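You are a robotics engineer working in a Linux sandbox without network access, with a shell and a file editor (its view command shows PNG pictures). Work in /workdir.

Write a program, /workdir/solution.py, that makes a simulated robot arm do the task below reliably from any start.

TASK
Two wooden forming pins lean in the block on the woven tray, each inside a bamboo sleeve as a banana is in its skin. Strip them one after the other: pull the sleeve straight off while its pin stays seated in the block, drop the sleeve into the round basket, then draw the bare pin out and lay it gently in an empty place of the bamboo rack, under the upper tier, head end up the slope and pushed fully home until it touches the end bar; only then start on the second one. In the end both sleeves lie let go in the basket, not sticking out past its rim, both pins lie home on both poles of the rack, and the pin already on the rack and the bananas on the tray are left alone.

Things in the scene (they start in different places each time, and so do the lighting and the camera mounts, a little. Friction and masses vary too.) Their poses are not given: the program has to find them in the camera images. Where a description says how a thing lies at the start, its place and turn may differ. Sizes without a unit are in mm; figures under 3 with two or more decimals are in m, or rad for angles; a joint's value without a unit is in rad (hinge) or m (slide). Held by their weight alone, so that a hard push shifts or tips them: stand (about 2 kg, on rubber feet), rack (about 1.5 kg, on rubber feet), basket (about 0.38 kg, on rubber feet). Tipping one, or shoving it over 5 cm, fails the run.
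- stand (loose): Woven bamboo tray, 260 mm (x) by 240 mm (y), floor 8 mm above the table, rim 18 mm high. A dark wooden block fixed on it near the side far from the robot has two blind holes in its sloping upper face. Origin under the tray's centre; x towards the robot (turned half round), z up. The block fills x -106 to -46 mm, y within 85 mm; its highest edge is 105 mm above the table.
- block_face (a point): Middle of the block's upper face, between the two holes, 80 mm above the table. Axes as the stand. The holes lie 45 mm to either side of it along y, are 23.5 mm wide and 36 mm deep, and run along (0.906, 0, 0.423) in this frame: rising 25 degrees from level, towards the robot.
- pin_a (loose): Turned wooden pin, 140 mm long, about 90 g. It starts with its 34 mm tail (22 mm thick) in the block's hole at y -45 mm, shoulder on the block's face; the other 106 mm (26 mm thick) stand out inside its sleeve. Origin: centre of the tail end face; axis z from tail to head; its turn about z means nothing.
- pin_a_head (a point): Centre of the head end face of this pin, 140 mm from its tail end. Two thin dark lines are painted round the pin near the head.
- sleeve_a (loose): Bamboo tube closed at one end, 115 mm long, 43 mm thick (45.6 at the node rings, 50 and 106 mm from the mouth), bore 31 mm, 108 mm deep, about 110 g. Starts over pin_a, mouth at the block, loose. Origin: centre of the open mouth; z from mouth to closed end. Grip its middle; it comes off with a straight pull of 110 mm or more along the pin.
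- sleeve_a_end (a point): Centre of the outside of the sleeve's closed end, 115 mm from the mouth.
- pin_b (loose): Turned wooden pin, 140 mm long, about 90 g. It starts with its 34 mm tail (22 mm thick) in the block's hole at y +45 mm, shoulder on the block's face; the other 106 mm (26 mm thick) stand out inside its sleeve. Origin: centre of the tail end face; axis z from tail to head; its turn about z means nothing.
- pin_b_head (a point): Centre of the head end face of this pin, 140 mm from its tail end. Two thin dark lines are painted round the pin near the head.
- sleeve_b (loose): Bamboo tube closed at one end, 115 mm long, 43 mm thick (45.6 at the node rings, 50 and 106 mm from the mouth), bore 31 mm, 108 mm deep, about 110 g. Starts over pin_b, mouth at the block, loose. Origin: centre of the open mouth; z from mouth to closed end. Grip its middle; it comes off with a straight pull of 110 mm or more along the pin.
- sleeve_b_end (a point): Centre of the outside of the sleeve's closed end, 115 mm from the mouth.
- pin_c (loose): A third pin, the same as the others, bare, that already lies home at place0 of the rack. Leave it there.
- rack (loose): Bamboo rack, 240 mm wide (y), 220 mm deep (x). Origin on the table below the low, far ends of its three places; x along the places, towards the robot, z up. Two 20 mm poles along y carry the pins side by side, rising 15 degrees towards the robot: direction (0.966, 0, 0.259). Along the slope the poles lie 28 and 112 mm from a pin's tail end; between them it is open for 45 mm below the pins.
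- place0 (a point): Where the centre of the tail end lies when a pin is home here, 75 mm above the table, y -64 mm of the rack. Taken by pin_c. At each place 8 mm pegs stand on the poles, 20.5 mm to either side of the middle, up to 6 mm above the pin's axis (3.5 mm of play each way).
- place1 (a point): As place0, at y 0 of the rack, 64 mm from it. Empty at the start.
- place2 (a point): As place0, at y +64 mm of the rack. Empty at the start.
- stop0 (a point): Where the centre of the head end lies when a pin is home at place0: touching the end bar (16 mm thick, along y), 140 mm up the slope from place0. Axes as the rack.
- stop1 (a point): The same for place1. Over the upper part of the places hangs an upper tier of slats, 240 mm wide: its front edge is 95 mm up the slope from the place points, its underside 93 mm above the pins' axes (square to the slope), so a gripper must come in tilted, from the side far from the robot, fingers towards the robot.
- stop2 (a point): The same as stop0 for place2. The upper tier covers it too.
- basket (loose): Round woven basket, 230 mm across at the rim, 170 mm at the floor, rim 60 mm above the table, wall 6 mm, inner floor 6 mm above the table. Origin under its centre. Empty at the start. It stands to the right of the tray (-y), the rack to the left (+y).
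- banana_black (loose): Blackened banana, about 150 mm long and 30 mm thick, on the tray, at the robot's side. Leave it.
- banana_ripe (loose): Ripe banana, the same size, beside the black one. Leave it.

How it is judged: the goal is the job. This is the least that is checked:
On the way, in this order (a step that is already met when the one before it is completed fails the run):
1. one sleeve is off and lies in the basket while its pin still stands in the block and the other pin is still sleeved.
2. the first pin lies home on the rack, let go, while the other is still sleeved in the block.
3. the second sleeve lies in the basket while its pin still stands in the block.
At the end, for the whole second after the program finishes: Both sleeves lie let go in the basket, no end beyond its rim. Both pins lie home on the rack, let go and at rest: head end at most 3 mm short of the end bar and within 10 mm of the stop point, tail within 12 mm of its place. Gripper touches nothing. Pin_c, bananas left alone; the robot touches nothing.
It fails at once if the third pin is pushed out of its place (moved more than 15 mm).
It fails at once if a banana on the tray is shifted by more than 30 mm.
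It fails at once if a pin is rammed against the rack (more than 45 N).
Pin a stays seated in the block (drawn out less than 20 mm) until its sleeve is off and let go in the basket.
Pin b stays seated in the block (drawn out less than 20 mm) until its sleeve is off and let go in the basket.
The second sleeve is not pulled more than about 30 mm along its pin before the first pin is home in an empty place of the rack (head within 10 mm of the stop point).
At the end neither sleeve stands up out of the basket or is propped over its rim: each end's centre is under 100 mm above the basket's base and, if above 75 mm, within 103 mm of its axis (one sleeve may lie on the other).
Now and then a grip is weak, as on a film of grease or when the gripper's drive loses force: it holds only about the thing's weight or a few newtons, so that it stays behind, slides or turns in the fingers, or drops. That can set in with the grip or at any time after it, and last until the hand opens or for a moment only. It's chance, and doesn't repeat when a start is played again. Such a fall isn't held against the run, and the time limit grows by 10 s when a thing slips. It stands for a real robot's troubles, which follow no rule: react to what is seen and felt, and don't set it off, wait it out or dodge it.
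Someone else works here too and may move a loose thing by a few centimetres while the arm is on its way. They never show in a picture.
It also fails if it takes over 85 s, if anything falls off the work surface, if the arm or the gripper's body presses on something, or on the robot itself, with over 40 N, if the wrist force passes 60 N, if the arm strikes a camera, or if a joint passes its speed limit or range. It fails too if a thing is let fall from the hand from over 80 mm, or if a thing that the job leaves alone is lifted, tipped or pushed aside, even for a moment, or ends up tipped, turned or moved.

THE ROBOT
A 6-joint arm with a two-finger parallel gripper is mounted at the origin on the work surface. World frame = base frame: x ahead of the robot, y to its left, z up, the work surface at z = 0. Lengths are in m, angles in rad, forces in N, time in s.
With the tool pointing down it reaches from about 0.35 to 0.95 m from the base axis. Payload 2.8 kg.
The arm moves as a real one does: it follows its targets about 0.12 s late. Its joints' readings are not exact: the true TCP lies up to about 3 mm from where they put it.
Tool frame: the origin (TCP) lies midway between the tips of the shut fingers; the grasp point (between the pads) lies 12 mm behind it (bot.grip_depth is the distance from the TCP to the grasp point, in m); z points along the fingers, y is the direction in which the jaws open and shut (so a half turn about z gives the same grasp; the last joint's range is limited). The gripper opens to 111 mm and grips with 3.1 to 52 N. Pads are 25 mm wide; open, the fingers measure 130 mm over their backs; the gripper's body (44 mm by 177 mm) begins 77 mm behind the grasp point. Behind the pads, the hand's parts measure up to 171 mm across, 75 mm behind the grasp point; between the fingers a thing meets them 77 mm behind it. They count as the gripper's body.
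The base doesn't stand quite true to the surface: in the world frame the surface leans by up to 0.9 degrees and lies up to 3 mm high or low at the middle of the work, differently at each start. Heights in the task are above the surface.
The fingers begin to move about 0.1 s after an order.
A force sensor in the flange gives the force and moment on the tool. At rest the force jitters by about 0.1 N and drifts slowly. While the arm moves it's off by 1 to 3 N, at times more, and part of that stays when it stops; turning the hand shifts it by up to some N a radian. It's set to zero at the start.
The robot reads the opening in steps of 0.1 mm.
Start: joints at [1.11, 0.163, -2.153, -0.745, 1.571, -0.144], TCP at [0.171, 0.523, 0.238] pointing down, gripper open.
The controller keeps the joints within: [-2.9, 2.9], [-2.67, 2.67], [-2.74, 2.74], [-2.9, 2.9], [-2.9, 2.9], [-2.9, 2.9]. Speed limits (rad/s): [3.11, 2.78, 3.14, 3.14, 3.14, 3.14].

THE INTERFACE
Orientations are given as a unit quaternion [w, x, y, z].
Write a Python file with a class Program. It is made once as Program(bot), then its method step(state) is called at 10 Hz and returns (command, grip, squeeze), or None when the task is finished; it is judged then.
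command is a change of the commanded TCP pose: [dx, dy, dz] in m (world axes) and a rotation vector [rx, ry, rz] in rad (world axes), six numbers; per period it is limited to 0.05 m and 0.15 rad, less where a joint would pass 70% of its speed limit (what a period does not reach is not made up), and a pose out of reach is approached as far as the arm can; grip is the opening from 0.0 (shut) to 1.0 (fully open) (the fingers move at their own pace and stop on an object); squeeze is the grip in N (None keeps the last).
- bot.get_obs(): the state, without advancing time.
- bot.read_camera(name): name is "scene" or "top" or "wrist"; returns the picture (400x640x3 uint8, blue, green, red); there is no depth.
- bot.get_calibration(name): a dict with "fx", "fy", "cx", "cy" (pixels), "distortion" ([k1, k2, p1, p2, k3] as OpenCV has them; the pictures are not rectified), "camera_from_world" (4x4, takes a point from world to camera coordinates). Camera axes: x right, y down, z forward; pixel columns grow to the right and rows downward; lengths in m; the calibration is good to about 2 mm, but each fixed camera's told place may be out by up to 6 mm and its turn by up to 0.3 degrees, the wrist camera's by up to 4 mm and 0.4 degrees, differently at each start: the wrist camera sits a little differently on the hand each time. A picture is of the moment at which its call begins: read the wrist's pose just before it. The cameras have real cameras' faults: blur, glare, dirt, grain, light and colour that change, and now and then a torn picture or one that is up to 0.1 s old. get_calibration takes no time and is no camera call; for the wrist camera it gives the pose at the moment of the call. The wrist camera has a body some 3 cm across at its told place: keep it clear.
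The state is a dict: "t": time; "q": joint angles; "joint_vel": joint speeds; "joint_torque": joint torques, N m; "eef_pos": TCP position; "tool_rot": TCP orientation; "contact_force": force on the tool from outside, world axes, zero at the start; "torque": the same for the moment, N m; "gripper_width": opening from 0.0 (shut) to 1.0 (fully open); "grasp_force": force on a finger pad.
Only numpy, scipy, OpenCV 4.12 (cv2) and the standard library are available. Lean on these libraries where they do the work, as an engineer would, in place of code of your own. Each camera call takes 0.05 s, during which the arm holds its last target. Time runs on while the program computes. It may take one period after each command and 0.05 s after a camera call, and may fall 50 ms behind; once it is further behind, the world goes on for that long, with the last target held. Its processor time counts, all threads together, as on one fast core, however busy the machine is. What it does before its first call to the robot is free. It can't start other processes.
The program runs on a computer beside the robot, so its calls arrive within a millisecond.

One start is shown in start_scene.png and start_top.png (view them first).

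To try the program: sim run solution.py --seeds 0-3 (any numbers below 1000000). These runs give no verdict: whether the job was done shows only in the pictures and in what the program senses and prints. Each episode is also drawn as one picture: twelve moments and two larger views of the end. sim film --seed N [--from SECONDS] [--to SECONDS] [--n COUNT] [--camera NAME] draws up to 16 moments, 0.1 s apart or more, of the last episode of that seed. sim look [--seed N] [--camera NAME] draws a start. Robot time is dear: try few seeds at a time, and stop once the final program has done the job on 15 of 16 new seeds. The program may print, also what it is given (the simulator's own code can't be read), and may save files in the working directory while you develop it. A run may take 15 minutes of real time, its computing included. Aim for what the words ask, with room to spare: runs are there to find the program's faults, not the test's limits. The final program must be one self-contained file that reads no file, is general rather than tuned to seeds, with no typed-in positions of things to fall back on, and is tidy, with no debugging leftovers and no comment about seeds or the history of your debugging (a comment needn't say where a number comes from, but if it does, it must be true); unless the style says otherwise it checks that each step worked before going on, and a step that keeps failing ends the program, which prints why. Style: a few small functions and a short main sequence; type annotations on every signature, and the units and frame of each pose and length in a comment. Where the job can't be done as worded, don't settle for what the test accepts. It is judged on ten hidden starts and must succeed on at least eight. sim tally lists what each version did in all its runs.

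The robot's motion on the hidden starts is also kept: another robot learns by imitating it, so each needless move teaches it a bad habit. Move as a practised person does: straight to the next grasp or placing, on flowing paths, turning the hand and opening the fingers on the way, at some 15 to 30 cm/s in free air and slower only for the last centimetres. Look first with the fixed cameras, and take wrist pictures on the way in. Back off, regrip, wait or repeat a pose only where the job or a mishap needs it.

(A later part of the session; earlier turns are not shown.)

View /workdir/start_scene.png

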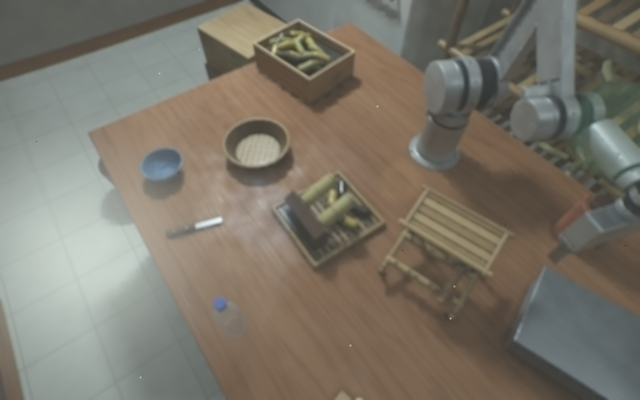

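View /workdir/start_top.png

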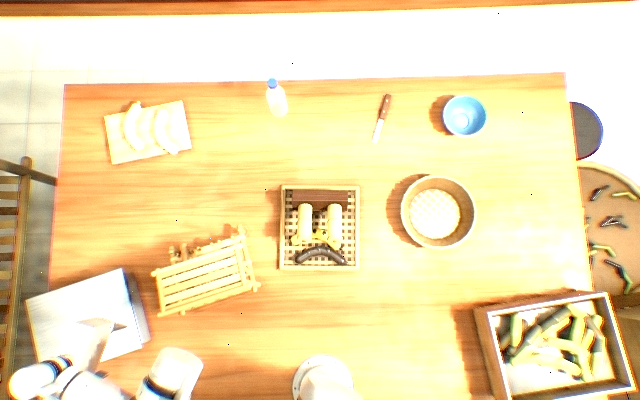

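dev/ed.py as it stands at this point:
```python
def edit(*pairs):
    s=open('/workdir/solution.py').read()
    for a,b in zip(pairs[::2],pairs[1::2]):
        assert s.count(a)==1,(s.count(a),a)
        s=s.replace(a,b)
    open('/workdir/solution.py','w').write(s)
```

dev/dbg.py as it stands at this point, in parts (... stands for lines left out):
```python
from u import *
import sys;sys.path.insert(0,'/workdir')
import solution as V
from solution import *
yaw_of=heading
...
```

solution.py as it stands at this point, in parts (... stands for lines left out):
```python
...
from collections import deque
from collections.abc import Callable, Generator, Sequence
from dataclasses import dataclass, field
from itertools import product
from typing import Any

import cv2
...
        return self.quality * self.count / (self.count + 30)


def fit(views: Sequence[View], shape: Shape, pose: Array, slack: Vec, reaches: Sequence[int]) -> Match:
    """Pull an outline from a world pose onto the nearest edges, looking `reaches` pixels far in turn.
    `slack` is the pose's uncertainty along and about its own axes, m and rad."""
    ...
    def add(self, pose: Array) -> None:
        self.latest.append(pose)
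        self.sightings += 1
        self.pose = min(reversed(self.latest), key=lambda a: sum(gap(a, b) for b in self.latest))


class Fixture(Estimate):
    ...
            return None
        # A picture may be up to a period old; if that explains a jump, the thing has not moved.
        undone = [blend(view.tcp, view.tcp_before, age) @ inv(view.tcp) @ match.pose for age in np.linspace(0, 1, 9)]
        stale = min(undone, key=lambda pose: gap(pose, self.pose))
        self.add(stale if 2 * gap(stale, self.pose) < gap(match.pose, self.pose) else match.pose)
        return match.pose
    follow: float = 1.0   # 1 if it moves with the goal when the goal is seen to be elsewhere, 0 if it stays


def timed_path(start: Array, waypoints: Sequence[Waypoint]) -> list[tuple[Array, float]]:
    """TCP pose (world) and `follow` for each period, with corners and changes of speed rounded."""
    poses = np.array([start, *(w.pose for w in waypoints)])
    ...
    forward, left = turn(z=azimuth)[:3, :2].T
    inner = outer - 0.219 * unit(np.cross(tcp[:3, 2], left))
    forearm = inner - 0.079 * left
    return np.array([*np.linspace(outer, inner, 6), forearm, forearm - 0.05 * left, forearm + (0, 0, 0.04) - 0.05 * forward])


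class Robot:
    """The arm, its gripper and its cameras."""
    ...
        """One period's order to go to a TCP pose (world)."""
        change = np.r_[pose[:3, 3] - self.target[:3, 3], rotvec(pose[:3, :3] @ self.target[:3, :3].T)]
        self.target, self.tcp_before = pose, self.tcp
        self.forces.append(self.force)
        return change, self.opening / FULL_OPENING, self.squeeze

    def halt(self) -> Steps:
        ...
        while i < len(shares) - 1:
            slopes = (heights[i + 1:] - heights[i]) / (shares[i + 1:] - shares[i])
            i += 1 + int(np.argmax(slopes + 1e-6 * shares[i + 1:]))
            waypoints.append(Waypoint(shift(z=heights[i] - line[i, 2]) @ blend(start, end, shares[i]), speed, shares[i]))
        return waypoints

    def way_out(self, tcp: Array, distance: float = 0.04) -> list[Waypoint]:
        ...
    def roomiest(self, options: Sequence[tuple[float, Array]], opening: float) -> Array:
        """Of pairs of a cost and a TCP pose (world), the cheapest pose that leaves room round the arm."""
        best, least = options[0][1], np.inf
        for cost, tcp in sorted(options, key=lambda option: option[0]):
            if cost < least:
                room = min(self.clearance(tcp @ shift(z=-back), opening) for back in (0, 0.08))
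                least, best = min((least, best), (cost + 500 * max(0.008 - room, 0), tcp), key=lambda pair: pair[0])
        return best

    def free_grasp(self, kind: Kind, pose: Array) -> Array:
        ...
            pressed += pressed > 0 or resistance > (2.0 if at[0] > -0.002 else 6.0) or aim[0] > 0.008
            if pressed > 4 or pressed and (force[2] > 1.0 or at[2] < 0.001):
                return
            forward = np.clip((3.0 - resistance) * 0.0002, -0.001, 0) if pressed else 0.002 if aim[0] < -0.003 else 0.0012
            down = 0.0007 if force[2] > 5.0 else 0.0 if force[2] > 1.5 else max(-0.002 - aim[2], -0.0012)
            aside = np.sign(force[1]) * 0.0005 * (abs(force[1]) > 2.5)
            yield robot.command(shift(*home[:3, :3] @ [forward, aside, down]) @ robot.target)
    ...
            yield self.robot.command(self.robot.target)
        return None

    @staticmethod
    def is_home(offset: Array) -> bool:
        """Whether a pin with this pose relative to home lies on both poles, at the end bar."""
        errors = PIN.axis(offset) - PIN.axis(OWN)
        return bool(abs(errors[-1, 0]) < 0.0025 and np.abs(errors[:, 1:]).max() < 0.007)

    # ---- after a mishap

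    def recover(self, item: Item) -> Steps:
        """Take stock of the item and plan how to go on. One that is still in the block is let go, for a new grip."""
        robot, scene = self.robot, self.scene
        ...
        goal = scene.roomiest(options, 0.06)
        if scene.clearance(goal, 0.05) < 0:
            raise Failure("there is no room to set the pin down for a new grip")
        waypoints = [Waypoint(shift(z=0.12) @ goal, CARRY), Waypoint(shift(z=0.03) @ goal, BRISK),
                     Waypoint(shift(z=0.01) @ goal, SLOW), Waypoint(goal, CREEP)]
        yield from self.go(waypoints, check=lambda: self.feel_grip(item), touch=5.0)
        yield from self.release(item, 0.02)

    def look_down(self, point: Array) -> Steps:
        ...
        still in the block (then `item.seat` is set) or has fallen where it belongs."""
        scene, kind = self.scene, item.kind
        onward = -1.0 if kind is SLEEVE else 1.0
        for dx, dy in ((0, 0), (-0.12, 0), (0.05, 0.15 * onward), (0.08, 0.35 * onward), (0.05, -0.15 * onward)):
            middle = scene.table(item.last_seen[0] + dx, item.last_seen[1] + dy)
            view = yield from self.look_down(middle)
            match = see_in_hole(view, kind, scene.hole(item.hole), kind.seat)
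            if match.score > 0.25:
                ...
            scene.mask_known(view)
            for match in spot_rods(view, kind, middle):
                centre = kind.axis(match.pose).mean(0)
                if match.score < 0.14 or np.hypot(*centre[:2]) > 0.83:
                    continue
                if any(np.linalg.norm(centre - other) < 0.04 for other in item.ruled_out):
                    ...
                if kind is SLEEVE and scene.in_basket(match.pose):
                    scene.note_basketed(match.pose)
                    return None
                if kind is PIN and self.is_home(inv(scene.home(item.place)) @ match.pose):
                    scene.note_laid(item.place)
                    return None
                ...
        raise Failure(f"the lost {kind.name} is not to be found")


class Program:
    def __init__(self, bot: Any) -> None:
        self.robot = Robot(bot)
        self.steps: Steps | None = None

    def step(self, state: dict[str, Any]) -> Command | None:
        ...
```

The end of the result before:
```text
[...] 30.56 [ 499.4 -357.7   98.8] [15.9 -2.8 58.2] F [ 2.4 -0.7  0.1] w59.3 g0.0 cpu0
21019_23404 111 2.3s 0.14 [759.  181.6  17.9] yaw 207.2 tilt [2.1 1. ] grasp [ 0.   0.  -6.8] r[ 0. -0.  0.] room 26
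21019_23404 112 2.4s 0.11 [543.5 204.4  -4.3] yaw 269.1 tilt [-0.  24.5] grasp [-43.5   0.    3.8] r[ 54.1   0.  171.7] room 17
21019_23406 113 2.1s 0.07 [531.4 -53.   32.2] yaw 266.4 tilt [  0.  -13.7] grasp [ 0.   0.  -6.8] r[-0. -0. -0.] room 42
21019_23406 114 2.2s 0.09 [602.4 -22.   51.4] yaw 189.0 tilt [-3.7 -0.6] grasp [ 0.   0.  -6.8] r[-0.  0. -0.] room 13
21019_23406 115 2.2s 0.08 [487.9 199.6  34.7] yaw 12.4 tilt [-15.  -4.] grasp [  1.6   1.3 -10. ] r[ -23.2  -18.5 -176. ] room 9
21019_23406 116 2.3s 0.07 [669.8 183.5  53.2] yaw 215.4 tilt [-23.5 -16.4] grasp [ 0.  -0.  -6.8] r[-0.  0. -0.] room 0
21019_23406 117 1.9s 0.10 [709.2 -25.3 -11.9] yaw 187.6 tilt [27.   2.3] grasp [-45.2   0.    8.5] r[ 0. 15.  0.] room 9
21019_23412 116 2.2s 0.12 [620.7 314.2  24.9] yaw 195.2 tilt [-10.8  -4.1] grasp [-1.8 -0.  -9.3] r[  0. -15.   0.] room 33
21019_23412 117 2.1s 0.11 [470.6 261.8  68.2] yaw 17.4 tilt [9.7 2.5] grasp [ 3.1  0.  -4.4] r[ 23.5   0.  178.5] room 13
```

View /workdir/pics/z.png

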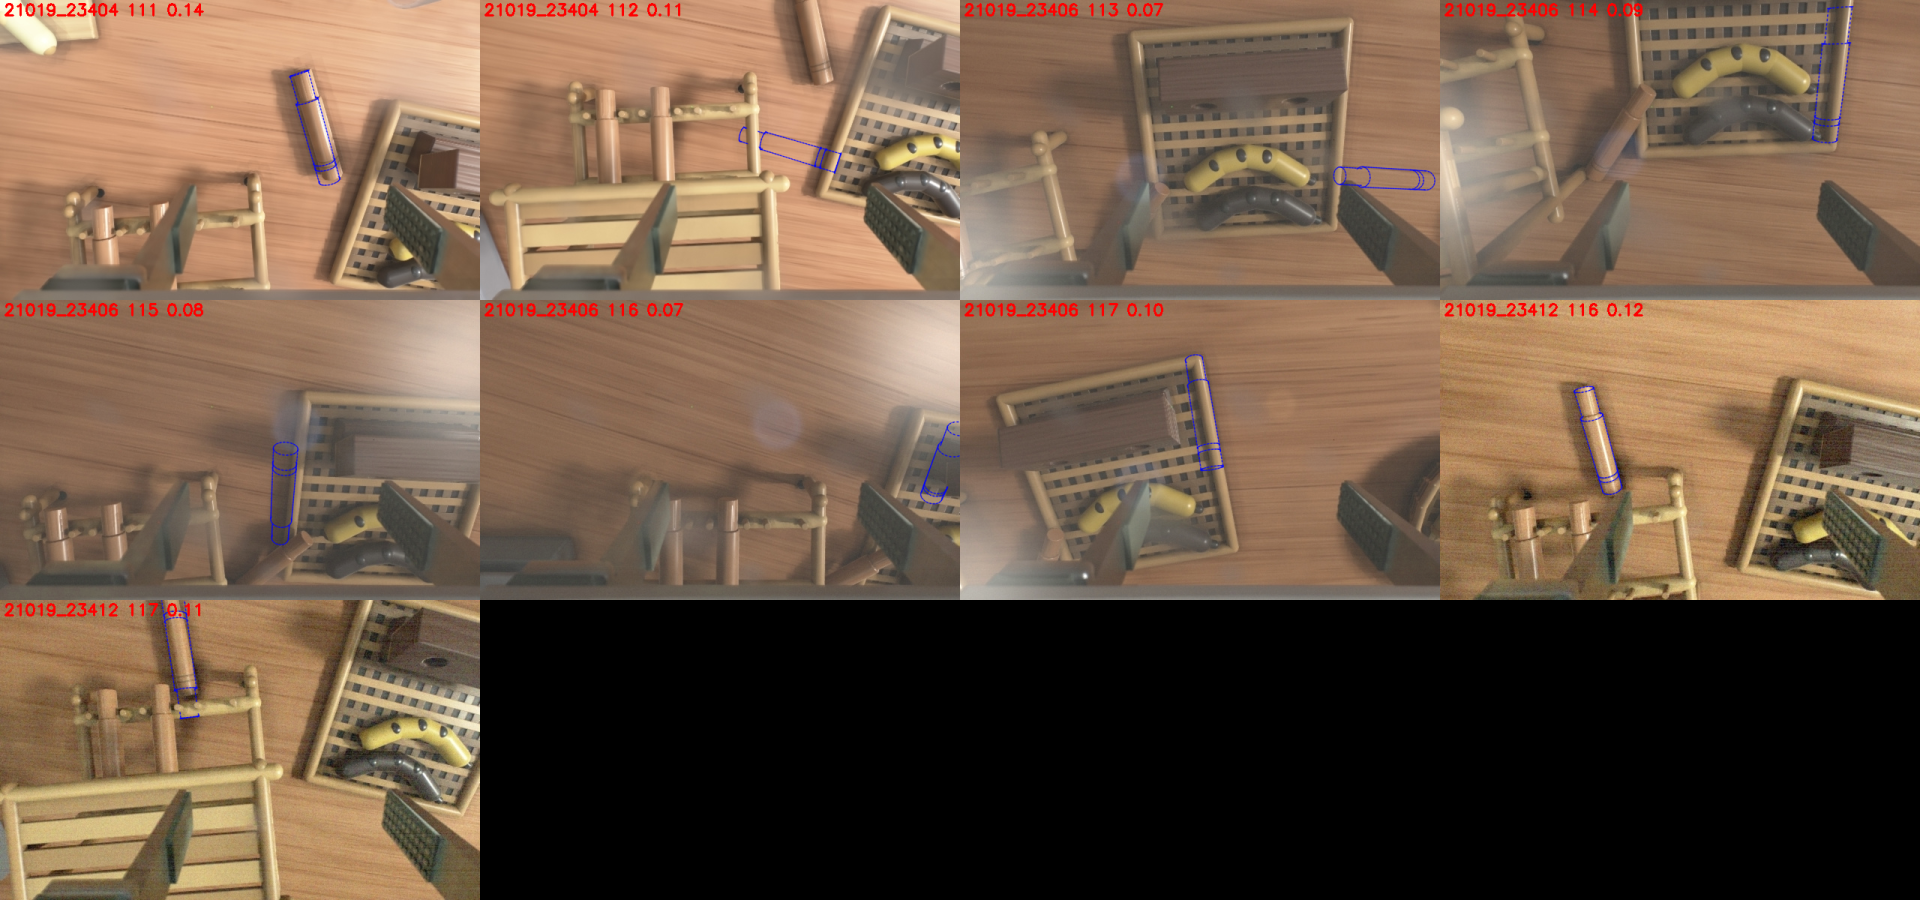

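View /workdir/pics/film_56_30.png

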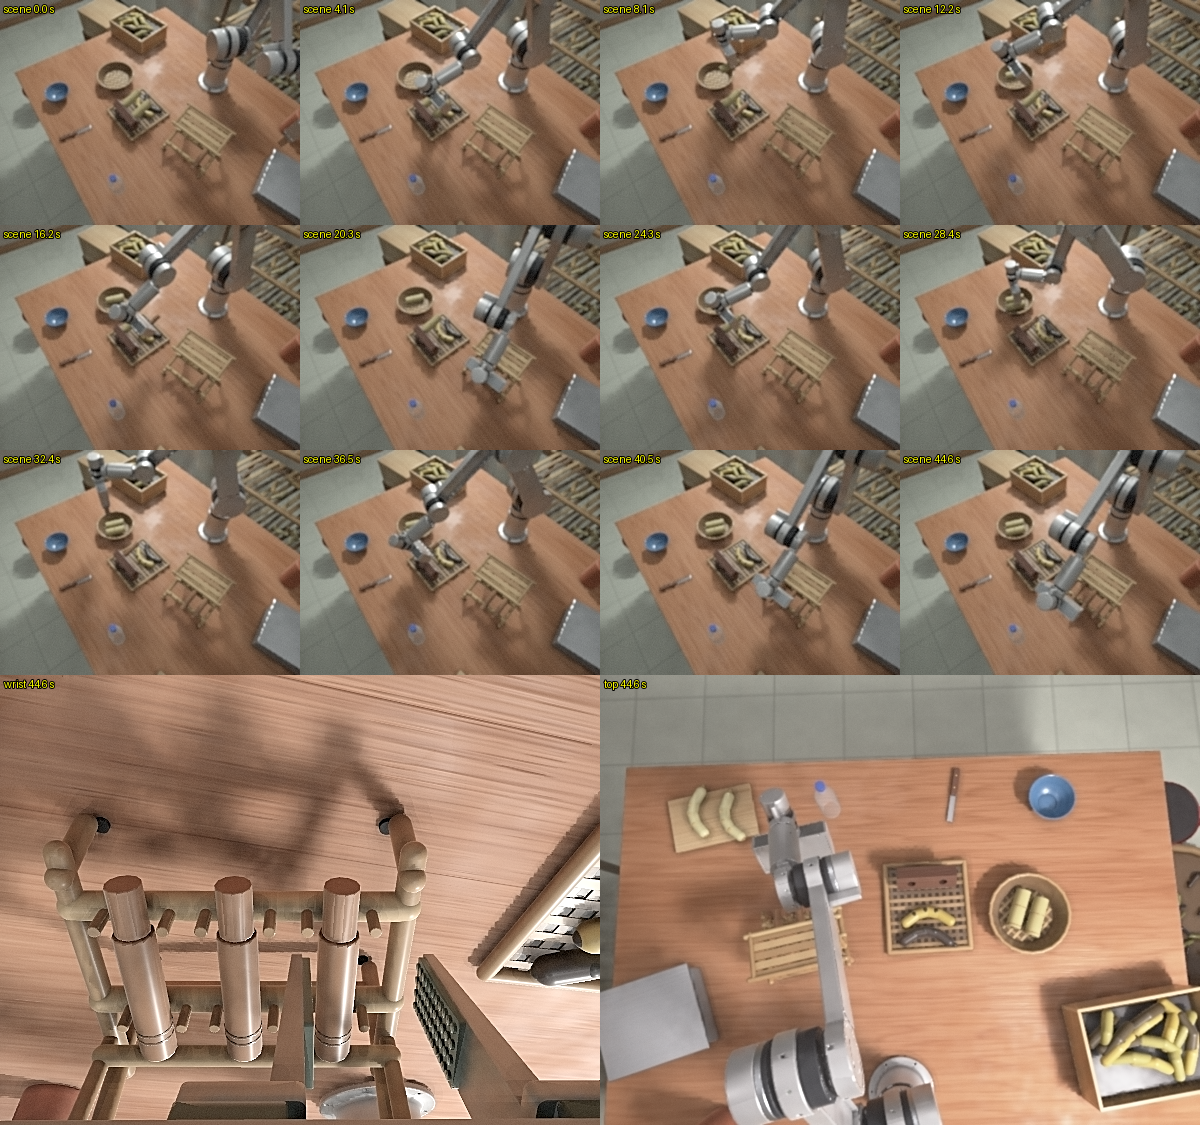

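```bash
cd /workdir/dev && cat > e30.py <<'E'
from ed import edit
edit("if match.score < 0.14 or","if match.score < 0.115 or",
'''        self.forces.append(self.force)
''','''        if np.linalg.norm(self.force - self.idle_force) < 12.0:
            self.forces.append(self.force)
''')
E
python3 e30.py; cd ..; awk 'length>120{print FILENAME": "FNR": "length}' solution.py; python3 -m pyflakes solution.py 2>&1 | head; grep -n lambda solution.py | wc -l; python3 - <<'E'
import ast
t=ast.parse(open('/workdir/solution.py').read());src=open('/workdir/solution.py').read()
import re
for n in ast.walk(t):
    if isinstance(n,ast.FunctionDef):
        if n.returns is None or any(a.annotation is None for a in n.args.args if a.arg!='self'): print('annot',n.name)
        if n.end_lineno-n.lineno>28: print('long',n.name,n.end_lineno-n.lineno)
        if len(re.findall(r'\b'+n.name+r'\b',src))<2: print('unused',n.name)
    if isinstance(n,ast.Assign) and n.col_offset==0:
        for x in ast.walk(n.targets[0]):
            if isinstance(x,ast.Name) and len(re.findall(r'\b'+x.id+r'\b',src))<2: print('unused',x.id)
E
sed -n '/^def see_in_hole/,/^# ---.* motion/p' solution.py; sed -n '/^# ---.* the job/,$p' solution.py | head -330
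```

```text
solution.py: 517: 126
solution.py: 522: 122
solution.py: 572: 133
solution.py: 573: 131
solution.py: 626: 125
solution.py: 854: 121
solution.py: 1156: 121
solution.py: 1199: 124
solution.py: 1218: 121
solution.py: 1236: 122
12
unused __post_init__
long travel 32
long take_from_block 40
long take_loose 34
long drop_in_basket 29
long lay_on_rack 31
def see_in_hole(view: View, kind: Kind, hole: Array, expected: Array) -> Match:
    """A rod in a hole (slope frame, world), seated or partly drawn; `expected` is in the hole's frame."""
    starts = [hole @ kind.left_at(drawn) for drawn in np.arange(0, kind.engaged - 0.008, 0.006)]
    drawn = search([view], kind.shape, starts, lattice(hole[:3, 0] * 0.002, hole[:3, 2] * 0.002, 0.002), blur=4)
    slack = (0.003, 0.001, 0.001, 1e-4, 0.015, 0.02)
    return best_fit([view], kind.shape, [hole @ expected, *drawn], slack, (10, 6, 3), favour=1.25)


def see_in_hand(view: View, kind: Kind, gripped: Array) -> Match:
    """A rod between the fingers. One picture tells its pitch poorly, so it is taken to have
    turned from how it was `gripped` (tool frame) only if that fits much better."""
    pads, pose = view.tcp @ shift(z=-0.012), view.tcp @ gripped
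    slid = search([view], kind.shape, [pose], lattice(pose[:3, 0] * 0.05, pose[:3, 2] * 0.001, 0.001), blur=2.5, keep=2)
    fits = [fit([view], kind.shape, guess, (0.004, 0.0005, 0.0015, 1e-4, 0.02, 0.004), (10, 6, 3)) for guess in [pose, *slid]]
    straight = max(fits, key=lambda m: m.score * (1.2 if gap(m.pose, pose) < 0.012 else 1.0))
    if straight.quality > 0.3:
        return straight
    starts = [pads @ turn(y=angle * DEG) @ inv(pads) @ pose for angle in range(-84, 85, 7)]
    guesses = search([view], kind.shape, starts, lattice(pads[:3, 0] * 0.05, pads[:3, 2] * 0.03, 0.003), blur=2.5, keep=4)
    between = [guess for guess in guesses if np.abs(kind.axis(inv(pads) @ guess, 30)[:, ::2]).max(1).min() < 0.02]
    fits = [fit([view], kind.shape, guess, (0.005, 0.0005, 0.004, 1e-4, 0.08, 0.004), (10, 6, 3)) for guess in between]
    return max([straight, *(m for m in fits if m.score > 1.5 * straight.score)], key=lambda m: m.score)


def see_lying(view: View, kind: Kind, expected: Array) -> Match:
    """A free rod near a world pose."""
    return fit([view], kind.shape, unrolled(expected), (0.01, 0.01, 0.006, 1e-4, 0.08, 0.1), (14, 7, 3))


def ring_strength(view: View, kind: Kind, pose: Array) -> float:
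    """How well (0 to 1) the rings show at both ends of a rod at a world pose; wood grain and rails have none."""
    points, pixels, normals = view.outline(kind.shape, pose)
    tail, head = view.project(apply(view.camera_from_world, kind.axis(pose, 2)))
    across = np.abs(normals @ unit(head - tail)) > 0.7
    ends = [across & (points[:, 0] < 0.3 * kind.length), across & (points[:, 0] > 0.7 * kind.length)]
    if min(end.sum() for end in ends) < 5:
        return 0.0
    offsets, strength = view.edges_near(pixels, normals, 3)
    strength = (strength * np.exp(-0.5 * offsets ** 2)).max(1)
    return float(np.sqrt(strength[ends[0]].mean() * strength[ends[1]].mean()))


def see_in_basket(view: View, basket: Array, yaw: float, rests: Sequence[Array]) -> Match:
    """A sleeve in the basket (world pose), near a heading (rad), resting in one of several ways."""
    starts = [shift(*basket[:3, 3]) @ turn(z=yaw + angle * DEG) @ rest @ shift(-SLEEVE.length / 2)
              for angle, rest in product(range(-42, 43, 7), rests)]
    guesses = search([view], SLEEVE.shape, starts, lattice((0.045, 0, 0), (0, 0.045, 0), 0.005), blur=3, keep=3)
    return best_fit([view], SLEEVE.shape, guesses, (0.006, 0.006, 0.004, 1e-4, 0.05, 0.08), (8, 4), favour=1.0)


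def rod_likeness(view: View, kind: Kind, plane: Array, cells: int, cell: float) -> Array:
    """For a square grid (cells of `cell` m) centred in the xy plane of a world frame: how much the picture
    looks like the middle of a rod along x, which is smooth lengthwise and has two sides and two ends."""
    corner = plane @ shift(-cells * cell / 2, -cells * cell / 2)
    warp = (view.matrix @ (view.camera_from_world @ corner)[:3])[:, [0, 1, 3]] * [cell, cell, 1]
    colour, clear = (cv2.warpPerspective(image, warp, (cells, cells), flags=cv2.INTER_LINEAR | cv2.WARP_INVERSE_MAP)
                     for image in (view.colour, view.clear))
    radius, length = round(kind.radius / cell), round(kind.length / cell)

    def change(steps: int, axis: int) -> Array:
        return (np.roll(colour, steps, axis) - np.roll(colour, -steps, axis)) * clear[..., None]

    def power(image: Array) -> Array:
        return cv2.transform(image * image, np.ones((1, 3)))

    rough = np.sqrt(np.abs(cv2.blur(power(change(2, 1)), (length // 2, radius * 3 // 2)))) + 1.0
    sides = cv2.dilate(np.sqrt(power(cv2.blur(change(1, 0), (length * 2 // 3, 1)))), np.ones((3, 1)))
    ends = cv2.dilate(np.sqrt(np.abs(cv2.blur(power(change(2, 1)), (1, radius * 3 // 2)))), np.ones((1, 9)))
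    parts = [np.roll(sides, sign * radius, 0) for sign in (-1, 1)] + [np.roll(ends, sign * (length // 2 - 2), 1) for sign in (-1, 1)]
    return np.prod([part / (part + 2 * rough) for part in parts], axis=0) ** 0.25 * (cv2.blur(clear * 1.0, (length, radius)) > 0.7)


def spot_rods(view: View, kind: Kind, middle: Array) -> list[Match]:
    """Free rods within about 0.2 m of a point on the table (world, m), the likeliest first."""
    cells, cell, peaks = 320, 0.0016, []
    for lift, yaw in product((0.004, 0.04), range(0, 180, 5)):
        plane = shift(*middle) @ shift(z=kind.radius + lift) @ turn(z=yaw * DEG)
        likeness = rod_likeness(view, kind, plane, cells, cell)
        for row, column in np.argwhere((likeness == cv2.dilate(likeness, np.ones((15, 41)))) & (likeness > 0.4)):
            peaks.append((likeness[row, column], plane @ shift((column - cells / 2) * cell, (row - cells / 2) * cell)))
    matches = []
    for likeness, centre in sorted(peaks, key=lambda peak: -peak[0])[:9]:
        guesses = [centre @ turn(z=flip) @ turn(y=pitch * DEG) @ shift(-kind.length / 2)
                   for pitch, flip in product((0, -15, 15, -32, 32), (0, np.pi))]
        for guess in guesses:
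            match = fit([view], kind.shape, guess, (0.005, 0.005, 0.012, 1e-4, 0.1, 0.06), (8, 5, 3))
            quality = likeness * np.sqrt(match.quality * ring_strength(view, kind, match.pose))
            matches.append(Match(match.pose, quality, match.count))
    return sorted(matches, key=lambda m: -m.score)


# -------------------------------------------------------------------- motion
# ------------------------------------------------------------------- the job

@dataclass
class Item:
    """The sleeve or pin in work."""
    kind: Kind
    hole: float                    # y of its hole, stand's frame, m
    place: float                   # y of the pin's place, rack's frame, m
    seat: Array | None             # its pose in the hole's slope frame, until it has come free
    gripped: Array | None = None   # its pose in the tool frame as gripped, while it is held
    held: Estimate | None = None   # the same as lately seen
    last_seen: Array | None = None   # where to look for it if it is lost, world, m
    ruled_out: list[Array] = field(default_factory=list)   # where it only seemed to lie, world, m
    slips: int = 0                 # mishaps since the fingers shut
    unseen: int = 0                # pictures in a row that did not show it in the fingers
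    weak: bool = False             # whether the grip feels weak


def in_jaw_plane(pose: Array) -> Array:
    """A rod's pose in the tool frame once the pads have centred it and lined it up."""
    return shift(pose[0, 3], 0, pose[2, 3]) @ turn(y=np.arctan2(-pose[2, 0], pose[0, 0]))


def levelling_hand(held: Array, yaw: float) -> Array:
    """Tool orientation (world) at a heading (rad), tilted within reason to level a rod held at `held` (tool frame)."""
    return turn(z=yaw) @ turn(x=np.pi) @ turn(y=np.clip(np.arctan(held[2, 0] / held[0, 0]), -0.6, 0.6))


def release_pose(held: Array, yaw: float, other: Estimate | None) -> Array:
    """TCP pose (from the basket's origin, world axes) at which to let go of a sleeve held at `held` (tool frame),
    at about a heading (rad). It is off the middle, and high enough to clear an `other` sleeve that lies there."""
    aside, height = -0.031, 0.043   # to the hand's left, and of its axis, m
    if other:
        yaw += np.clip(wrap(2 * (heading(other.pose) - yaw)) / 2, -0.8, 0.8)
        across = np.array([SLEEVE.axis(turn(z=-yaw) @ pose)[:, 1] for pose in (other.pose, *other.latest)])
        aside = np.clip(3 * (0.01 - across[0].mean()), -0.031, 0.031)
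        room = np.abs(across - aside).min() if other.sightings else 0.0
        height += min(np.sqrt(max(0.058 ** 2 - room ** 2, 0)), 0.035)
    hand = levelling_hand(held, yaw)
    axis = SLEEVE.axis(hand @ held)
    return shift(*apply(turn(z=yaw), (0, aside, height)) - (*axis.mean(0)[:2], axis[:, 2].min())) @ hand


class Job:
    """The steps of the job. Each leaves its way out in `exit`, for the next to flow on from."""

    def __init__(self, robot: Robot) -> None:
        self.robot = robot
        self.scene = Scene(robot.fixed_views())
        self.exit: list[Waypoint] = []
        robot.look()

    def run(self) -> Steps:
        for hole, place in zip(HOLES, EMPTY_PLACES):
            yield from self.deliver(Item(SLEEVE, hole, place, SLEEVE.seat), self.drop_in_basket)
            yield from self.deliver(Item(PIN, hole, place, PIN.seat), self.lay_on_rack)
        yield from self.robot.travel(self.exit)

    def deliver(self, item: Item, put: Callable[[Item], Steps]) -> Steps:
        """Take an item from wherever it is and put it away, trying again after a mishap."""
        reason = ""
        for _ in range(ATTEMPTS):
            try:
                if reason:
                    yield from self.recover(item)
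                if item.held is None and item.seat is None:
                    pose = yield from self.find(item)
                    if item.seat is None and pose is None:
                        return
                    if pose is not None:
                        yield from self.take_loose(item, pose)
                if item.held is None:
                    yield from self.take_from_block(item)
                yield from put(item)
                return
            except Mishap as mishap:
                reason = str(mishap)
                print(f"{self.robot.state['t']:.1f} s: {reason}")
        raise Failure(f"gave up on a {item.kind.name} after {ATTEMPTS} attempts: {reason}")

    def go(self, waypoints: Sequence[Waypoint], **options: Any) -> Steps:
        """Leave the last place, cross to the first waypoint and follow the rest."""
        leaving, self.exit = self.exit, []
        start = leaving[-1].pose if leaving else self.robot.target
        crossing = self.scene.route(start, waypoints[0].pose, waypoints[0].speed)
        yield from self.robot.travel([*leaving, *crossing, *waypoints[1:]], **options)

    # ---- taking

    def take_from_block(self, item: Item) -> Steps:
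        robot, scene, kind = self.robot, self.scene, item.kind
        seat = Estimate(item.seat)
        looks = []

        def goal() -> Array:
            return scene.hole(item.hole) @ seat.pose @ kind.grasp

        def watch(view: View) -> None:
            looks.append(view.tcp)
            stand = scene.stand.track(view)
            if stand is not None and seat.sightings < 6:   # later pictures show too little of it
                view.solids = [(BLOCK, stand)]
                hole = scene.hole(item.hole, stand)
                match = see_in_hole(view, kind, hole, item.seat)
                if match.quality > 0.2 and match.count > 25:
                    seat.add(inv(hole) @ match.pose)

        def check() -> None:
            if looks:
                robot.opening = 2 * kind.radius + 0.032
            if len(looks) > 3 and not seat.sightings and gap(robot.target, goal()) < 0.035:
                item.seat, item.last_seen = None, goal()[:3, 3]
                raise Mishap(f"the {kind.name} is not seen in the block")

        if not self.exit and gap(robot.target, goal()) < 0.06:   # the open fingers are still round it
            watch(robot.look())
            watch(robot.look())
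            yield from robot.travel([Waypoint(goal(), SLOW)])
        else:
            waypoints = [Waypoint(shift(z=0.10) @ goal()), Waypoint(shift(z=0.03) @ goal(), BRISK),
                         Waypoint(goal(), SLOW)]
            yield from self.go(waypoints, goal=goal, watch=watch, check=check, within=0.3)
        item.seat, hole = seat.pose, scene.hole(item.hole)
        # Taking up the shoulder joint's friction beforehand keeps the pull from dipping and jamming.
        yield from self.grip(item, hole @ seat.pose, preload=0.0037 * hole[:3, 2])
        scene.note_taken(item.hole, kind)
        drawn = self.drawn(item, robot.tcp)
        if drawn > kind.steady:   # it has tipped, and would jam unless set straight
            yield from robot.travel([Waypoint(hole @ shift(drawn) @ kind.seat @ inv(item.held.pose), CREEP)])
        self.plan_pull(item)

    def plan_pull(self, item: Item) -> None:
        """Make the rest of the straight pull the way out."""
        robot, kind = self.robot, item.kind
        share = np.clip(1 - (self.drawn(item, robot.tcp) - kind.steady) / kind.pull[0], 0.1, 1)
        end = shift(*self.scene.hole(item.hole)[:3, :3] @ kind.pull * share) @ robot.tcp
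        self.exit = [Waypoint(blend(robot.target, end, 0.06), SLOW, 0), Waypoint(end, BRISK, 0)]

    def drawn(self, item: Item, tcp: Array) -> float:
        """How far (m) the held item is out of its seat with the TCP at a world pose."""
        return (inv(self.scene.hole(item.hole) @ item.kind.seat) @ tcp @ item.held.pose)[0, 3]

    def take_loose(self, item: Item, pose: Array) -> Steps:
        """Pick up an item that seems to lie at a world pose, if the pictures on the way bear that out."""
        robot, scene, kind = self.robot, self.scene, item.kind
        lying = Estimate(scene.resting(kind, pose))
        grasp = scene.free_grasp(kind, lying.pose)
        rings: list[float] = []

        def goal() -> Array:
            return lying.pose @ grasp

        def above() -> Array:
            return goal() @ shift(z=-0.08)

        def watch(view: View) -> None:
            view.solids = [(f.shape, f.pose) for f in scene.fixtures]
            match = see_lying(view, kind, lying.pose)
            rings.append(ring_strength(view, kind, match.pose))
            if match.quality > 0.22 and match.count > 30:
                lying.add(scene.resting(kind, match.pose))

        robot.opening = 2 * kind.radius + 0.03
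        yield from self.go([Waypoint(above())], goal=above, watch=watch)
        watch(robot.look())
        if np.percentile(rings, 75) < 0.18:
            item.ruled_out.append(kind.axis(pose).mean(0))
            raise Mishap(f"the {kind.name} is not where it seemed to be")
        grasp, item.last_seen = scene.free_grasp(kind, lying.pose), kind.axis(lying.pose).mean(0)
        if scene.clearance(goal(), 2 * kind.radius + 0.012) < -0.004:
            raise Failure(f"there is no room to grip the {kind.name} where it has fallen")
        robot.opening = 2 * kind.radius + 0.018
        waypoints = [Waypoint(goal() @ shift(z=-0.04), BRISK), Waypoint(goal() @ shift(z=-0.02), SLOW),
                     Waypoint(goal(), CREEP)]
        yield from robot.travel(waypoints, goal=goal, watch=watch, touch=5.0)
        yield from self.grip(item, lying.pose)
        self.exit = scene.way_out(robot.target, 0.06)

    def grip(self, item: Item, pose: Array, preload: Vec = (0, 0, 0)) -> Steps:
        """Shut the fingers on an item that is at a world pose."""
        robot = self.robot
        robot.squeeze = SQUEEZE
        yield from robot.set_fingers(0.0, preload)
        if not item.kind.fills(robot.width):
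            raise Mishap(f"the fingers missed the {item.kind.name}")
        item.gripped = in_jaw_plane(inv(robot.tcp) @ pose)
        item.held, item.last_seen = Estimate(item.gripped), robot.tcp[:3, 3]
        item.slips, item.unseen, item.weak = 0, 0, False

    def release(self, item: Item, extra: float) -> Steps:
        """Open the fingers `extra` (m) wider than the item."""
        item.held, item.last_seen = None, self.robot.tcp[:3, 3]
        yield from self.robot.set_fingers(2 * item.kind.radius + extra)

    # ---- carrying

    def holding(self, item: Item) -> bool:
        return item.held is not None and item.kind.fills(self.robot.width)

    def may_let_go(self, item: Item) -> bool:
        """Whether the held item would stay as it is in the block, or on its pin."""
        return self.holding(item) and item.seat is not None and self.drawn(item, self.robot.target) < item.kind.steady

    def feel_grip(self, item: Item) -> None:
        robot = self.robot
        if not self.holding(item):
            raise Mishap(f"the {item.kind.name} slipped out of the fingers")
        was_weak, item.weak = item.weak, robot.state["grasp_force"] < 0.6 * SQUEEZE
        if item.weak:
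            robot.squeeze = TIGHT
            if self.may_let_go(item):
                raise Mishap(f"the grip on the {item.kind.name} is weak")
        elif was_weak and item.kind is PIN:
            raise Mishap("the grip on the pin faltered")
        if item.seat is not None and self.drawn(item, robot.tcp) > item.kind.engaged + 0.015:
            item.seat = None

    def see_load(self, item: Item, view: View) -> None:
        """Update the held item's pose in the fingers, then mask it in the picture."""
        kind = item.kind
        view.solids = [(BLOCK, self.scene.stand.pose)] if item.seat is not None else []
        match = see_in_hand(view, kind, item.gripped)
        seen = match.quality > 0.2 and match.count > 35
        item.unseen = 0 if seen or item.seat is not None else item.unseen + 1
        if seen:
            item.held.add(in_jaw_plane(inv(view.tcp) @ match.pose))
        if match.quality > 0.24:
            item.last_seen = view.tcp[:3, 3]
        view.solids = []
        view.cover(kind.hull(view.tcp @ item.held.pose))

    def carry(self, item: Item, waypoints: Sequence[Waypoint], goal: Callable[[], Array],
              survey: Callable[[View], Any], touch: float, check: Callable[[], None] | None = None) -> Steps:
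        """Take the held item to a goal (TCP, world), watching it all the way; `survey` gets the later pictures."""

        def watch(view: View) -> None:
            self.see_load(item, view)
            if gap(item.held.pose @ item.kind.grasp, item.gripped @ item.kind.grasp) > 0.03 or item.unseen == 3:
                raise Mishap(f"the {item.kind.name} has shifted in the fingers")
            if gap(view.tcp, goal()) < 0.35:
                survey(view)

        def check_all() -> None:
            self.feel_grip(item)
            if check:
                check()

        yield from self.go(waypoints, goal=goal, watch=watch, check=check_all, touch=touch)

    # ---- putting away

    def drop_in_basket(self, item: Item) -> Steps:
        """Lower the sleeve into the basket, alongside one that lies there, and let it go."""
        robot, scene = self.robot, self.scene
        other = Estimate(scene.basketed[0]) if scene.basketed else None

        def goal() -> Array:
            return shift(*scene.basket.pose[:3, 3]) @ release_pose(item.held.pose, bearing(scene.basket.pose) / 2, other)

        def survey(view: View) -> None:
            basket = scene.basket.track(view)
            if basket is not None and other:
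                match = see_in_basket(view, basket, heading(other.pose), ON_FLOOR)
                if match.score > 0.24:
                    other.add(shift(*-basket[:3, 3]) @ match.pose)
                    scene.basketed[0] = other.pose

        waypoints = [Waypoint(shift(z=0.13 - goal()[2, 3]) @ goal(), CARRY), Waypoint(shift(z=0.025) @ goal(), BRISK),
                     Waypoint(goal(), SLOW)]
        yield from self.carry(item, waypoints, goal, survey, touch=7.0)
        pose = robot.tcp @ item.held.pose
        if not scene.in_basket(shift(z=-0.01) @ pose):
            raise Mishap("the sleeve did not get down into the basket")
        yield from self.release(item, 0.014)
        view = robot.look()
        scene.mask_known(view)
        match = see_in_basket(view, scene.basket.pose, heading(pose), ON_FLOOR + PROPPED)
        if match.score > 0.24 and not scene.in_basket(match.pose):
            raise Mishap("the sleeve does not lie in the basket")
        scene.note_basketed(match.pose if match.score > 0.24 else pose)
        self.exit = [Waypoint(shift(z=0.115 - robot.target[2, 3]) @ robot.target, 0.2, 0)]

    def lay_on_rack(self, item: Item) -> Steps:
        """Bring the pin in under the tier, push it home and see that it lies there."""
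        robot, scene = self.robot, self.scene

        def short_of_home(x: float, y: float, z: float) -> Array:
            return scene.home(item.place) @ shift(x, y, z) @ inv(item.held.pose)

        def goal() -> Array:
            return short_of_home(-0.007, 0, 0.005)

        def check() -> None:
            if scene.rack.sightings == sightings and gap(robot.target, goal()) < 0.05:
                raise Mishap("the rack is not seen")

        sightings = scene.rack.sightings
        if not self.fits_rack(item):
            yield from self.set_down(item)
            raise Mishap("the pin needs a new grip")
        waypoints = [Waypoint(short_of_home(-0.075, 0.015, 0.065), CARRY), Waypoint(short_of_home(-0.025, 0, 0.035), BRISK),
                     Waypoint(short_of_home(-0.013, 0, 0.02), 0.08), Waypoint(goal(), 0.045)]
        yield from self.carry(item, waypoints, goal, scene.rack.track, touch=12.0, check=check)
        for _ in range(3):
            yield from self.push_home(item)
            yield from self.release(item, 0.016)
            offset = yield from self.see_laid(item)
            if offset is None or offset[0, 3] > -0.002:
                break
            yield from self.grip(item, scene.home(item.place) @ offset)
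        if offset is None or not self.is_home(offset):
            raise Mishap("the pin does not lie home")
        scene.note_laid(item.place)
        self.exit = scene.way_out(robot.target)

    def fits_rack(self, item: Item) -> bool:
        """Whether the pin, held as it is, can be laid home without the hand touching the rack."""
        hand = inv(item.held.pose)
        tcp = self.scene.home(item.place) @ hand
        return (item.slips < 3 and item.unseen < 3 and hand[0, 0] < 0 and 0.05 < hand[0, 3] < 0.1 and hand[2, 3] < -0.002
                and tcp[2, 2] < -0.6 and self.scene.clearance(tcp, 2 * PIN.radius) > 0.004)

    def push_home(self, item: Item) -> Steps:
        """Lower the pin onto the poles and slide it up the slope until the end bar is felt."""
        robot = self.robot
        home, idle = self.scene.home(item.place), robot.idle_force
        pressed = 0
        for _ in range(25):
            if not self.holding(item):
                raise Mishap("the pin slipped out of the fingers")
```

```bash
cd /workdir/dev && cat > e31.py <<'E'
from ed import edit
s=open('/workdir/solution.py').read()
s=s.replace("key=lambda m: m.score)","key=SCORE)")
a=s.index('def see_in_hand(');b=s.index('def see_lying(')
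s=s[:a]+'''def see_in_hand(view: View, kind: Kind, gripped: Array) -> Match:
    """A rod between the fingers. One picture tells its pitch poorly, so it is taken to have
    turned from how it was `gripped` (tool frame) only if that fits much better."""
    pads, pose = view.tcp @ shift(z=-0.012), view.tcp @ gripped
    offsets = lattice(pose[:3, 0] * 0.05, pose[:3, 2] * 0.001, 0.001)
    guesses = [pose, *search([view], kind.shape, [pose], offsets, blur=2.5, keep=2)]
    fits = [fit([view], kind.shape, guess, (0.004, 0.0005, 0.0015, 1e-4, 0.02, 0.004), (10, 6, 3)) for guess in guesses]
    straight = fits[np.argmax([m.score * (1.2 if gap(m.pose, pose) < 0.012 else 1.0) for m in fits])]
    if straight.quality > 0.3:
        return straight
    starts = [pads @ turn(y=angle * DEG) @ inv(pads) @ pose for angle in range(-84, 85, 7)]
    offsets = lattice(pads[:3, 0] * 0.05, pads[:3, 2] * 0.03, 0.003)
    guesses = search([view], kind.shape, starts, offsets, blur=2.5, keep=4)
    between = [guess for guess in guesses if np.abs(kind.axis(inv(pads) @ guess, 30)[:, ::2]).max(1).min() < 0.02]
    fits = [fit([view], kind.shape, guess, (0.005, 0.0005, 0.004, 1e-4, 0.08, 0.004), (10, 6, 3)) for guess in between]
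    return max([straight, *(m for m in fits if m.score > 1.5 * straight.score)], key=SCORE)


'''+s[b:]
a=s.index('    def take_from_block(');b=s.index('    def plan_pull(')
s=s[:a]+'''    def take_from_block(self, item: Item) -> Steps:
        """Grip an item that is in the block, ready to pull it straight off or out."""
        robot, kind = self.robot, item.kind
        yield from self.reach_to_block(item)
        hole = self.scene.hole(item.hole)
        # Taking up the shoulder joint's friction beforehand keeps the pull from dipping and jamming.
        yield from self.grip(item, hole @ item.seat, preload=0.0037 * hole[:3, 2])
        self.scene.note_taken(item.hole, kind)
        drawn = self.drawn(item, robot.tcp)
        if drawn > kind.steady:   # it has tipped, and would jam unless set straight
            yield from robot.travel([Waypoint(hole @ shift(drawn) @ kind.seat @ inv(item.held.pose), CREEP)])
        self.plan_pull(item)

    def reach_to_block(self, item: Item) -> Steps:
        """Bring the open fingers round an item in the block, seeing on the way how it sits there."""
        robot, scene, kind = self.robot, self.scene, item.kind
        seat, looks = Estimate(item.seat), 0

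        def goal() -> Array:
            return scene.hole(item.hole) @ seat.pose @ kind.grasp

        def watch(view: View) -> None:
            nonlocal looks
            looks += 1
            stand = scene.stand.track(view)
            if stand is not None and seat.sightings < 6:   # later pictures show too little of it
                view.solids, hole = [(BLOCK, stand)], scene.hole(item.hole, stand)
                match = see_in_hole(view, kind, hole, item.seat)
                if match.quality > 0.2 and match.count > 25:
                    seat.add(inv(hole) @ match.pose)

        def check() -> None:
            if looks:
                robot.opening = 2 * kind.radius + 0.032
            if looks > 3 and not seat.sightings and gap(robot.target, goal()) < 0.035:
                item.seat, item.last_seen = None, goal()[:3, 3]
                raise Mishap(f"the {kind.name} is not seen in the block")

        if not self.exit and gap(robot.target, goal()) < 0.06:   # the fingers are still round it
            for _ in range(2):
                watch(robot.look())
            yield from robot.travel([Waypoint(goal(), SLOW)])
        else:
            waypoints = descent(goal(), (0.10, FAST), (0.03, BRISK), (0, SLOW))
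            yield from self.go(waypoints, goal=goal, watch=watch, check=check, within=0.3)
        item.seat = seat.pose

'''+s[b:]
a=s.index('    def lay_on_rack(');b=s.index('    def push_home(')
s=s[:a]+'''    def lay_on_rack(self, item: Item) -> Steps:
        """Lay the pin in its place, push it home and see that it lies there."""
        if not self.fits_rack(item):
            yield from self.set_down(item)
            raise Mishap("the pin needs a new grip")
        yield from self.bring_to_rack(item)
        for _ in range(3):
            yield from self.push_home(item)
            yield from self.release(item, 0.016)
            offset = yield from self.see_laid(item)
            if offset is None or offset[0, 3] > -0.002:
                break
            yield from self.grip(item, self.scene.home(item.place) @ offset)
        if offset is None or not is_home(offset):
            raise Mishap("the pin does not lie home")
        self.scene.note_laid(item.place)
        self.exit = self.scene.way_out(self.robot.target)

    def fits_rack(self, item: Item) -> bool:
        """Whether the pin, held as it is, can be laid home without the hand touching the rack."""
        hand = inv(item.held.pose)
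        tcp = self.scene.home(item.place) @ hand
        sure = item.slips < 3 and item.unseen < 3
        well_placed = hand[0, 0] < 0 and 0.05 < hand[0, 3] < 0.1 and hand[2, 3] < -0.002
        return sure and well_placed and tcp[2, 2] < -0.6 and self.scene.clearance(tcp, 2 * PIN.radius) > 0.004

    def bring_to_rack(self, item: Item) -> Steps:
        """Carry the pin in under the tier, to just above its place and short of the end bar."""
        rack, sightings = self.scene.rack, self.scene.rack.sightings

        def off_home(x: float, y: float, z: float) -> Array:
            """TCP pose (world) that holds the pin this far from home (pin's frame, m)."""
            return self.scene.home(item.place) @ shift(x, y, z) @ inv(item.held.pose)

        def goal() -> Array:
            return off_home(-0.007, 0, 0.005)

        def check() -> None:
            if rack.sightings == sightings and gap(self.robot.target, goal()) < 0.05:
                raise Mishap("the rack is not seen")

        waypoints = [Waypoint(off_home(-0.075, 0.015, 0.065), CARRY), Waypoint(off_home(-0.025, 0, 0.035), BRISK),
                     Waypoint(off_home(-0.013, 0, 0.02), 0.08), Waypoint(goal(), 0.045)]
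        yield from self.carry(item, waypoints, goal, rack.track, touch=12.0, check=check)

'''+s[b:]
open('/workdir/solution.py','w').write(s)
edit(
"from itertools import product\n","from itertools import product\nfrom operator import attrgetter, itemgetter\n",
'''def fit(views''','''SCORE = attrgetter("score")


def fit(views''',
'''    parts = [np.roll(sides, sign * radius, 0) for sign in (-1, 1)] + [np.roll(ends, sign * (length // 2 - 2), 1) for sign in (-1, 1)]
    return np.prod([part / (part + 2 * rough) for part in parts], axis=0) ** 0.25 * (cv2.blur(clear * 1.0, (length, radius)) > 0.7)
''','''    parts = [np.roll(sides, sign * radius, 0) for sign in (-1, 1)]
    parts += [np.roll(ends, sign * (length // 2 - 2), 1) for sign in (-1, 1)]
    in_view = cv2.blur(clear * 1.0, (length, radius)) > 0.7
    return in_view * np.prod([part / (part + 2 * rough) for part in parts], axis=0) ** 0.25
''',
"sorted(peaks, key=lambda peak: -peak[0])[:9]","sorted(peaks, key=itemgetter(0), reverse=True)[:9]",
"sorted(matches, key=lambda m: -m.score)","sorted(matches, key=SCORE, reverse=True)",
'''    return np.array([*np.linspace(outer, inner, 6), forearm, forearm - 0.05 * left, forearm + (0, 0, 0.04) - 0.05 * forward])
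''','''    return np.array([*np.linspace(outer, inner, 6), forearm, forearm - 0.05 * left,
                     forearm + (0, 0, 0.04) - 0.05 * forward])
''',
'''def timed_path(''','''def descent(goal: Array, *stages: tuple[float, float]) -> list[Waypoint]:
    """Waypoints straight down to a TCP pose (world), from pairs of a height above it (m) and a speed (m/s)."""
    return [Waypoint(shift(z=height) @ goal, speed) for height, speed in stages]


def timed_path(''',
'''            waypoints.append(Waypoint(shift(z=heights[i] - line[i, 2]) @ blend(start, end, shares[i]), speed, shares[i]))
''','''            pose = shift(z=heights[i] - line[i, 2]) @ blend(start, end, shares[i])
            waypoints.append(Waypoint(pose, speed, shares[i]))
''',
'''            return shift(*scene.basket.pose[:3, 3]) @ release_pose(item.held.pose, bearing(scene.basket.pose) / 2, other)
''','''            basket = scene.basket.pose
            return shift(*basket[:3, 3]) @ release_pose(item.held.pose, bearing(basket) / 2, other)
''',
'''        waypoints = [Waypoint(shift(z=0.13 - goal()[2, 3]) @ goal(), CARRY), Waypoint(shift(z=0.025) @ goal(), BRISK),
                     Waypoint(goal(), SLOW)]
''','''        waypoints = descent(goal(), (0.13 - goal()[2, 3], CARRY), (0.025, BRISK), (0, SLOW))
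''',
'''        waypoints = [Waypoint(shift(z=0.12) @ goal, CARRY), Waypoint(shift(z=0.03) @ goal, BRISK),
                     Waypoint(shift(z=0.01) @ goal, SLOW), Waypoint(goal, CREEP)]
        yield from self.go(waypoints, check=lambda: self.feel_grip(item), touch=5.0)
''','''        waypoints = descent(goal, (0.12, CARRY), (0.03, BRISK), (0.01, SLOW), (0, CREEP))
        yield from self.go(waypoints, check=partial(self.feel_grip, item), touch=5.0)
''',
"from itertools import product\n","from functools import partial\nfrom itertools import product\n",
'''            forward = np.clip((3.0 - resistance) * 0.0002, -0.001, 0) if pressed else 0.002 if aim[0] < -0.003 else 0.0012
''','''            pace = 0.002 if aim[0] < -0.003 else 0.0012   # m a period
            forward = np.clip((3.0 - resistance) * 0.0002, -0.001, 0) if pressed else pace
''',
'''    @staticmethod
    def is_home(offset: Array) -> bool:
        """Whether a pin with this pose relative to home lies on both poles, at the end bar."""
        errors = PIN.axis(offset) - PIN.axis(OWN)
        return bool(abs(errors[-1, 0]) < 0.0025 and np.abs(errors[:, 1:]).max() < 0.007)

''','',
"self.is_home(inv","is_home(inv",
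'''class Job:
''','''def is_home(offset: Array) -> bool:
    """Whether a pin with this pose relative to home lies on both poles, at the end bar."""
    errors = PIN.axis(offset) - PIN.axis(OWN)
    return bool(abs(errors[-1, 0]) < 0.0025 and np.abs(errors[:, 1:]).max() < 0.007)


class Job:
''',
'''        self.pose = min(reversed(self.latest), key=lambda a: sum(gap(a, b) for b in self.latest))
''','''        newest_first = list(reversed(self.latest))
        self.pose = newest_first[np.argmin([sum(gap(a, b) for b in self.latest) for a in newest_first])]
''',
"stale = min(undone, key=lambda pose: gap(pose, self.pose))","stale = min(undone, key=partial(gap, self.pose))",
'''        for cost, tcp in sorted(options, key=lambda option: option[0]):
            if cost < least:
                room = min(self.clearance(tcp @ shift(z=-back), opening) for back in (0, 0.08))
                least, best = min((least, best), (cost + 500 * max(0.008 - room, 0), tcp), key=lambda pair: pair[0])
''','''        for cost, tcp in sorted(options, key=itemgetter(0)):
            if cost >= least:
                break
            room = min(self.clearance(tcp @ shift(z=-back), opening) for back in (0, 0.08))
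            least, best = min((least, best), (cost + 500 * max(0.008 - room, 0), tcp), key=itemgetter(0))
''',
'''    hole: float                    # y of its hole, stand's frame, m
    place: float                   # y of the pin's place, rack's frame, m
    seat: Array | None             # its pose in the hole's slope frame, until it has come free
    gripped: Array | None = None   # its pose in the tool frame as gripped, while it is held
    held: Estimate | None = None   # the same as lately seen
    last_seen: Array | None = None   # where to look for it if it is lost, world, m
    ruled_out: list[Array] = field(default_factory=list)   # where it only seemed to lie, world, m
    slips: int = 0                 # mishaps since the fingers shut
    unseen: int = 0                # pictures in a row that did not show it in the fingers
    weak: bool = False             # whether the grip feels weak
''','''    hole: float                      # y of its hole, stand's frame, m
    place: float                     # y of the pin's place, rack's frame, m
    seat: Array | None               # its pose in the hole's slope frame, until it has come free
    gripped: Array | None = None     # its pose in the tool frame as gripped
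    held: Estimate | None = None     # the same as lately seen, while it is held
    slips: int = 0                   # mishaps since the fingers shut
    unseen: int = 0                  # pictures in a row that did not show it in the fingers
    weak: bool = False               # whether the grip feels weak
    last_seen: Array | None = None   # where to look for it if it is lost, world, m
    ruled_out: list[Array] = field(default_factory=list)   # where it only seemed to lie, world, m
''',
'''        for dx, dy in ((0, 0), (-0.12, 0), (0.05, 0.15 * onward), (0.08, 0.35 * onward), (0.05, -0.15 * onward)):
            middle = scene.table(item.last_seen[0] + dx, item.last_seen[1] + dy)
''','''        for dx, dy in ((0, 0), (-0.12, 0), (0.05, 0.15), (0.08, 0.35), (0.05, -0.15)):   # world axes, m
            middle = scene.table(item.last_seen[0] + dx, item.last_seen[1] + dy * onward)
''',
'''    def feel_grip(self, item: Item) -> None:
''','''    def feel_grip(self, item: Item) -> None:
        """Check the grip by the fingers' opening and force, and squeeze harder if it weakens."""
''',
'''    def run(self) -> Steps:
''','''    def run(self) -> Steps:
        """The main sequence."""
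''',
'''class Program:
''','''class Program:
    """Runs the job one period at a time."""

''',
)
E
python3 e31.py; cd ..; awk 'length>120{print FILENAME": "FNR": "length}' solution.py; grep -n lambda solution.py; python3 -c "import solution"; wc -l solution.py; sim run solution.py --seeds 100-103
```

```text
136:    edges: Array = field(default_factory=lambda: np.zeros((0, 7)))
138:    cylinders: Array = field(default_factory=lambda: np.zeros((0, 8)))
1397 solution.py
seed 100: ran (46.37 s, 0.97 s of it while the program computed)
  peaks (forces smoothed over 0.04 s; joint_speed as a share of its limit): {'wrist_N': 7.63, 'joint_speed': 0.28}
  printed:
    37.0 s: the grip on the pin is weak
seed 101: ran (43.1 s, 0.5 s of it while the program computed)
  peaks (forces smoothed over 0.04 s; joint_speed as a share of its limit): {'wrist_N': 8.06, 'joint_speed': 0.42}
  printed:
    33.8 s: the grip on the pin is weak
seed 102: ran (44.1 s, 0.6 s of it while the program computed)
  peaks (forces smoothed over 0.04 s; joint_speed as a share of its limit): {'wrist_N': 7.73, 'joint_speed': 0.3}; upsets: ['basket was moved 26 mm at 8.7 s']
seed 103: ran (42.29 s, 0.39 s of it while the program computed)
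  peaks (forces smoothed over 0.04 s; joint_speed as a share of its limit): {'wrist_N': 10.91, 'joint_speed': 0.33}; upsets: ['basket was moved 18 mm at 8.1 s']
seed 100 drawn, picture: /workdir/pics/film_60_100.png
seed 101 drawn, picture: /workdir/pics/film_60_101.png
seed 102 drawn, picture: /workdir/pics/film_60_102.png
seed 103 drawn, picture: /workdir/pics/film_60_103.png
4 run
```

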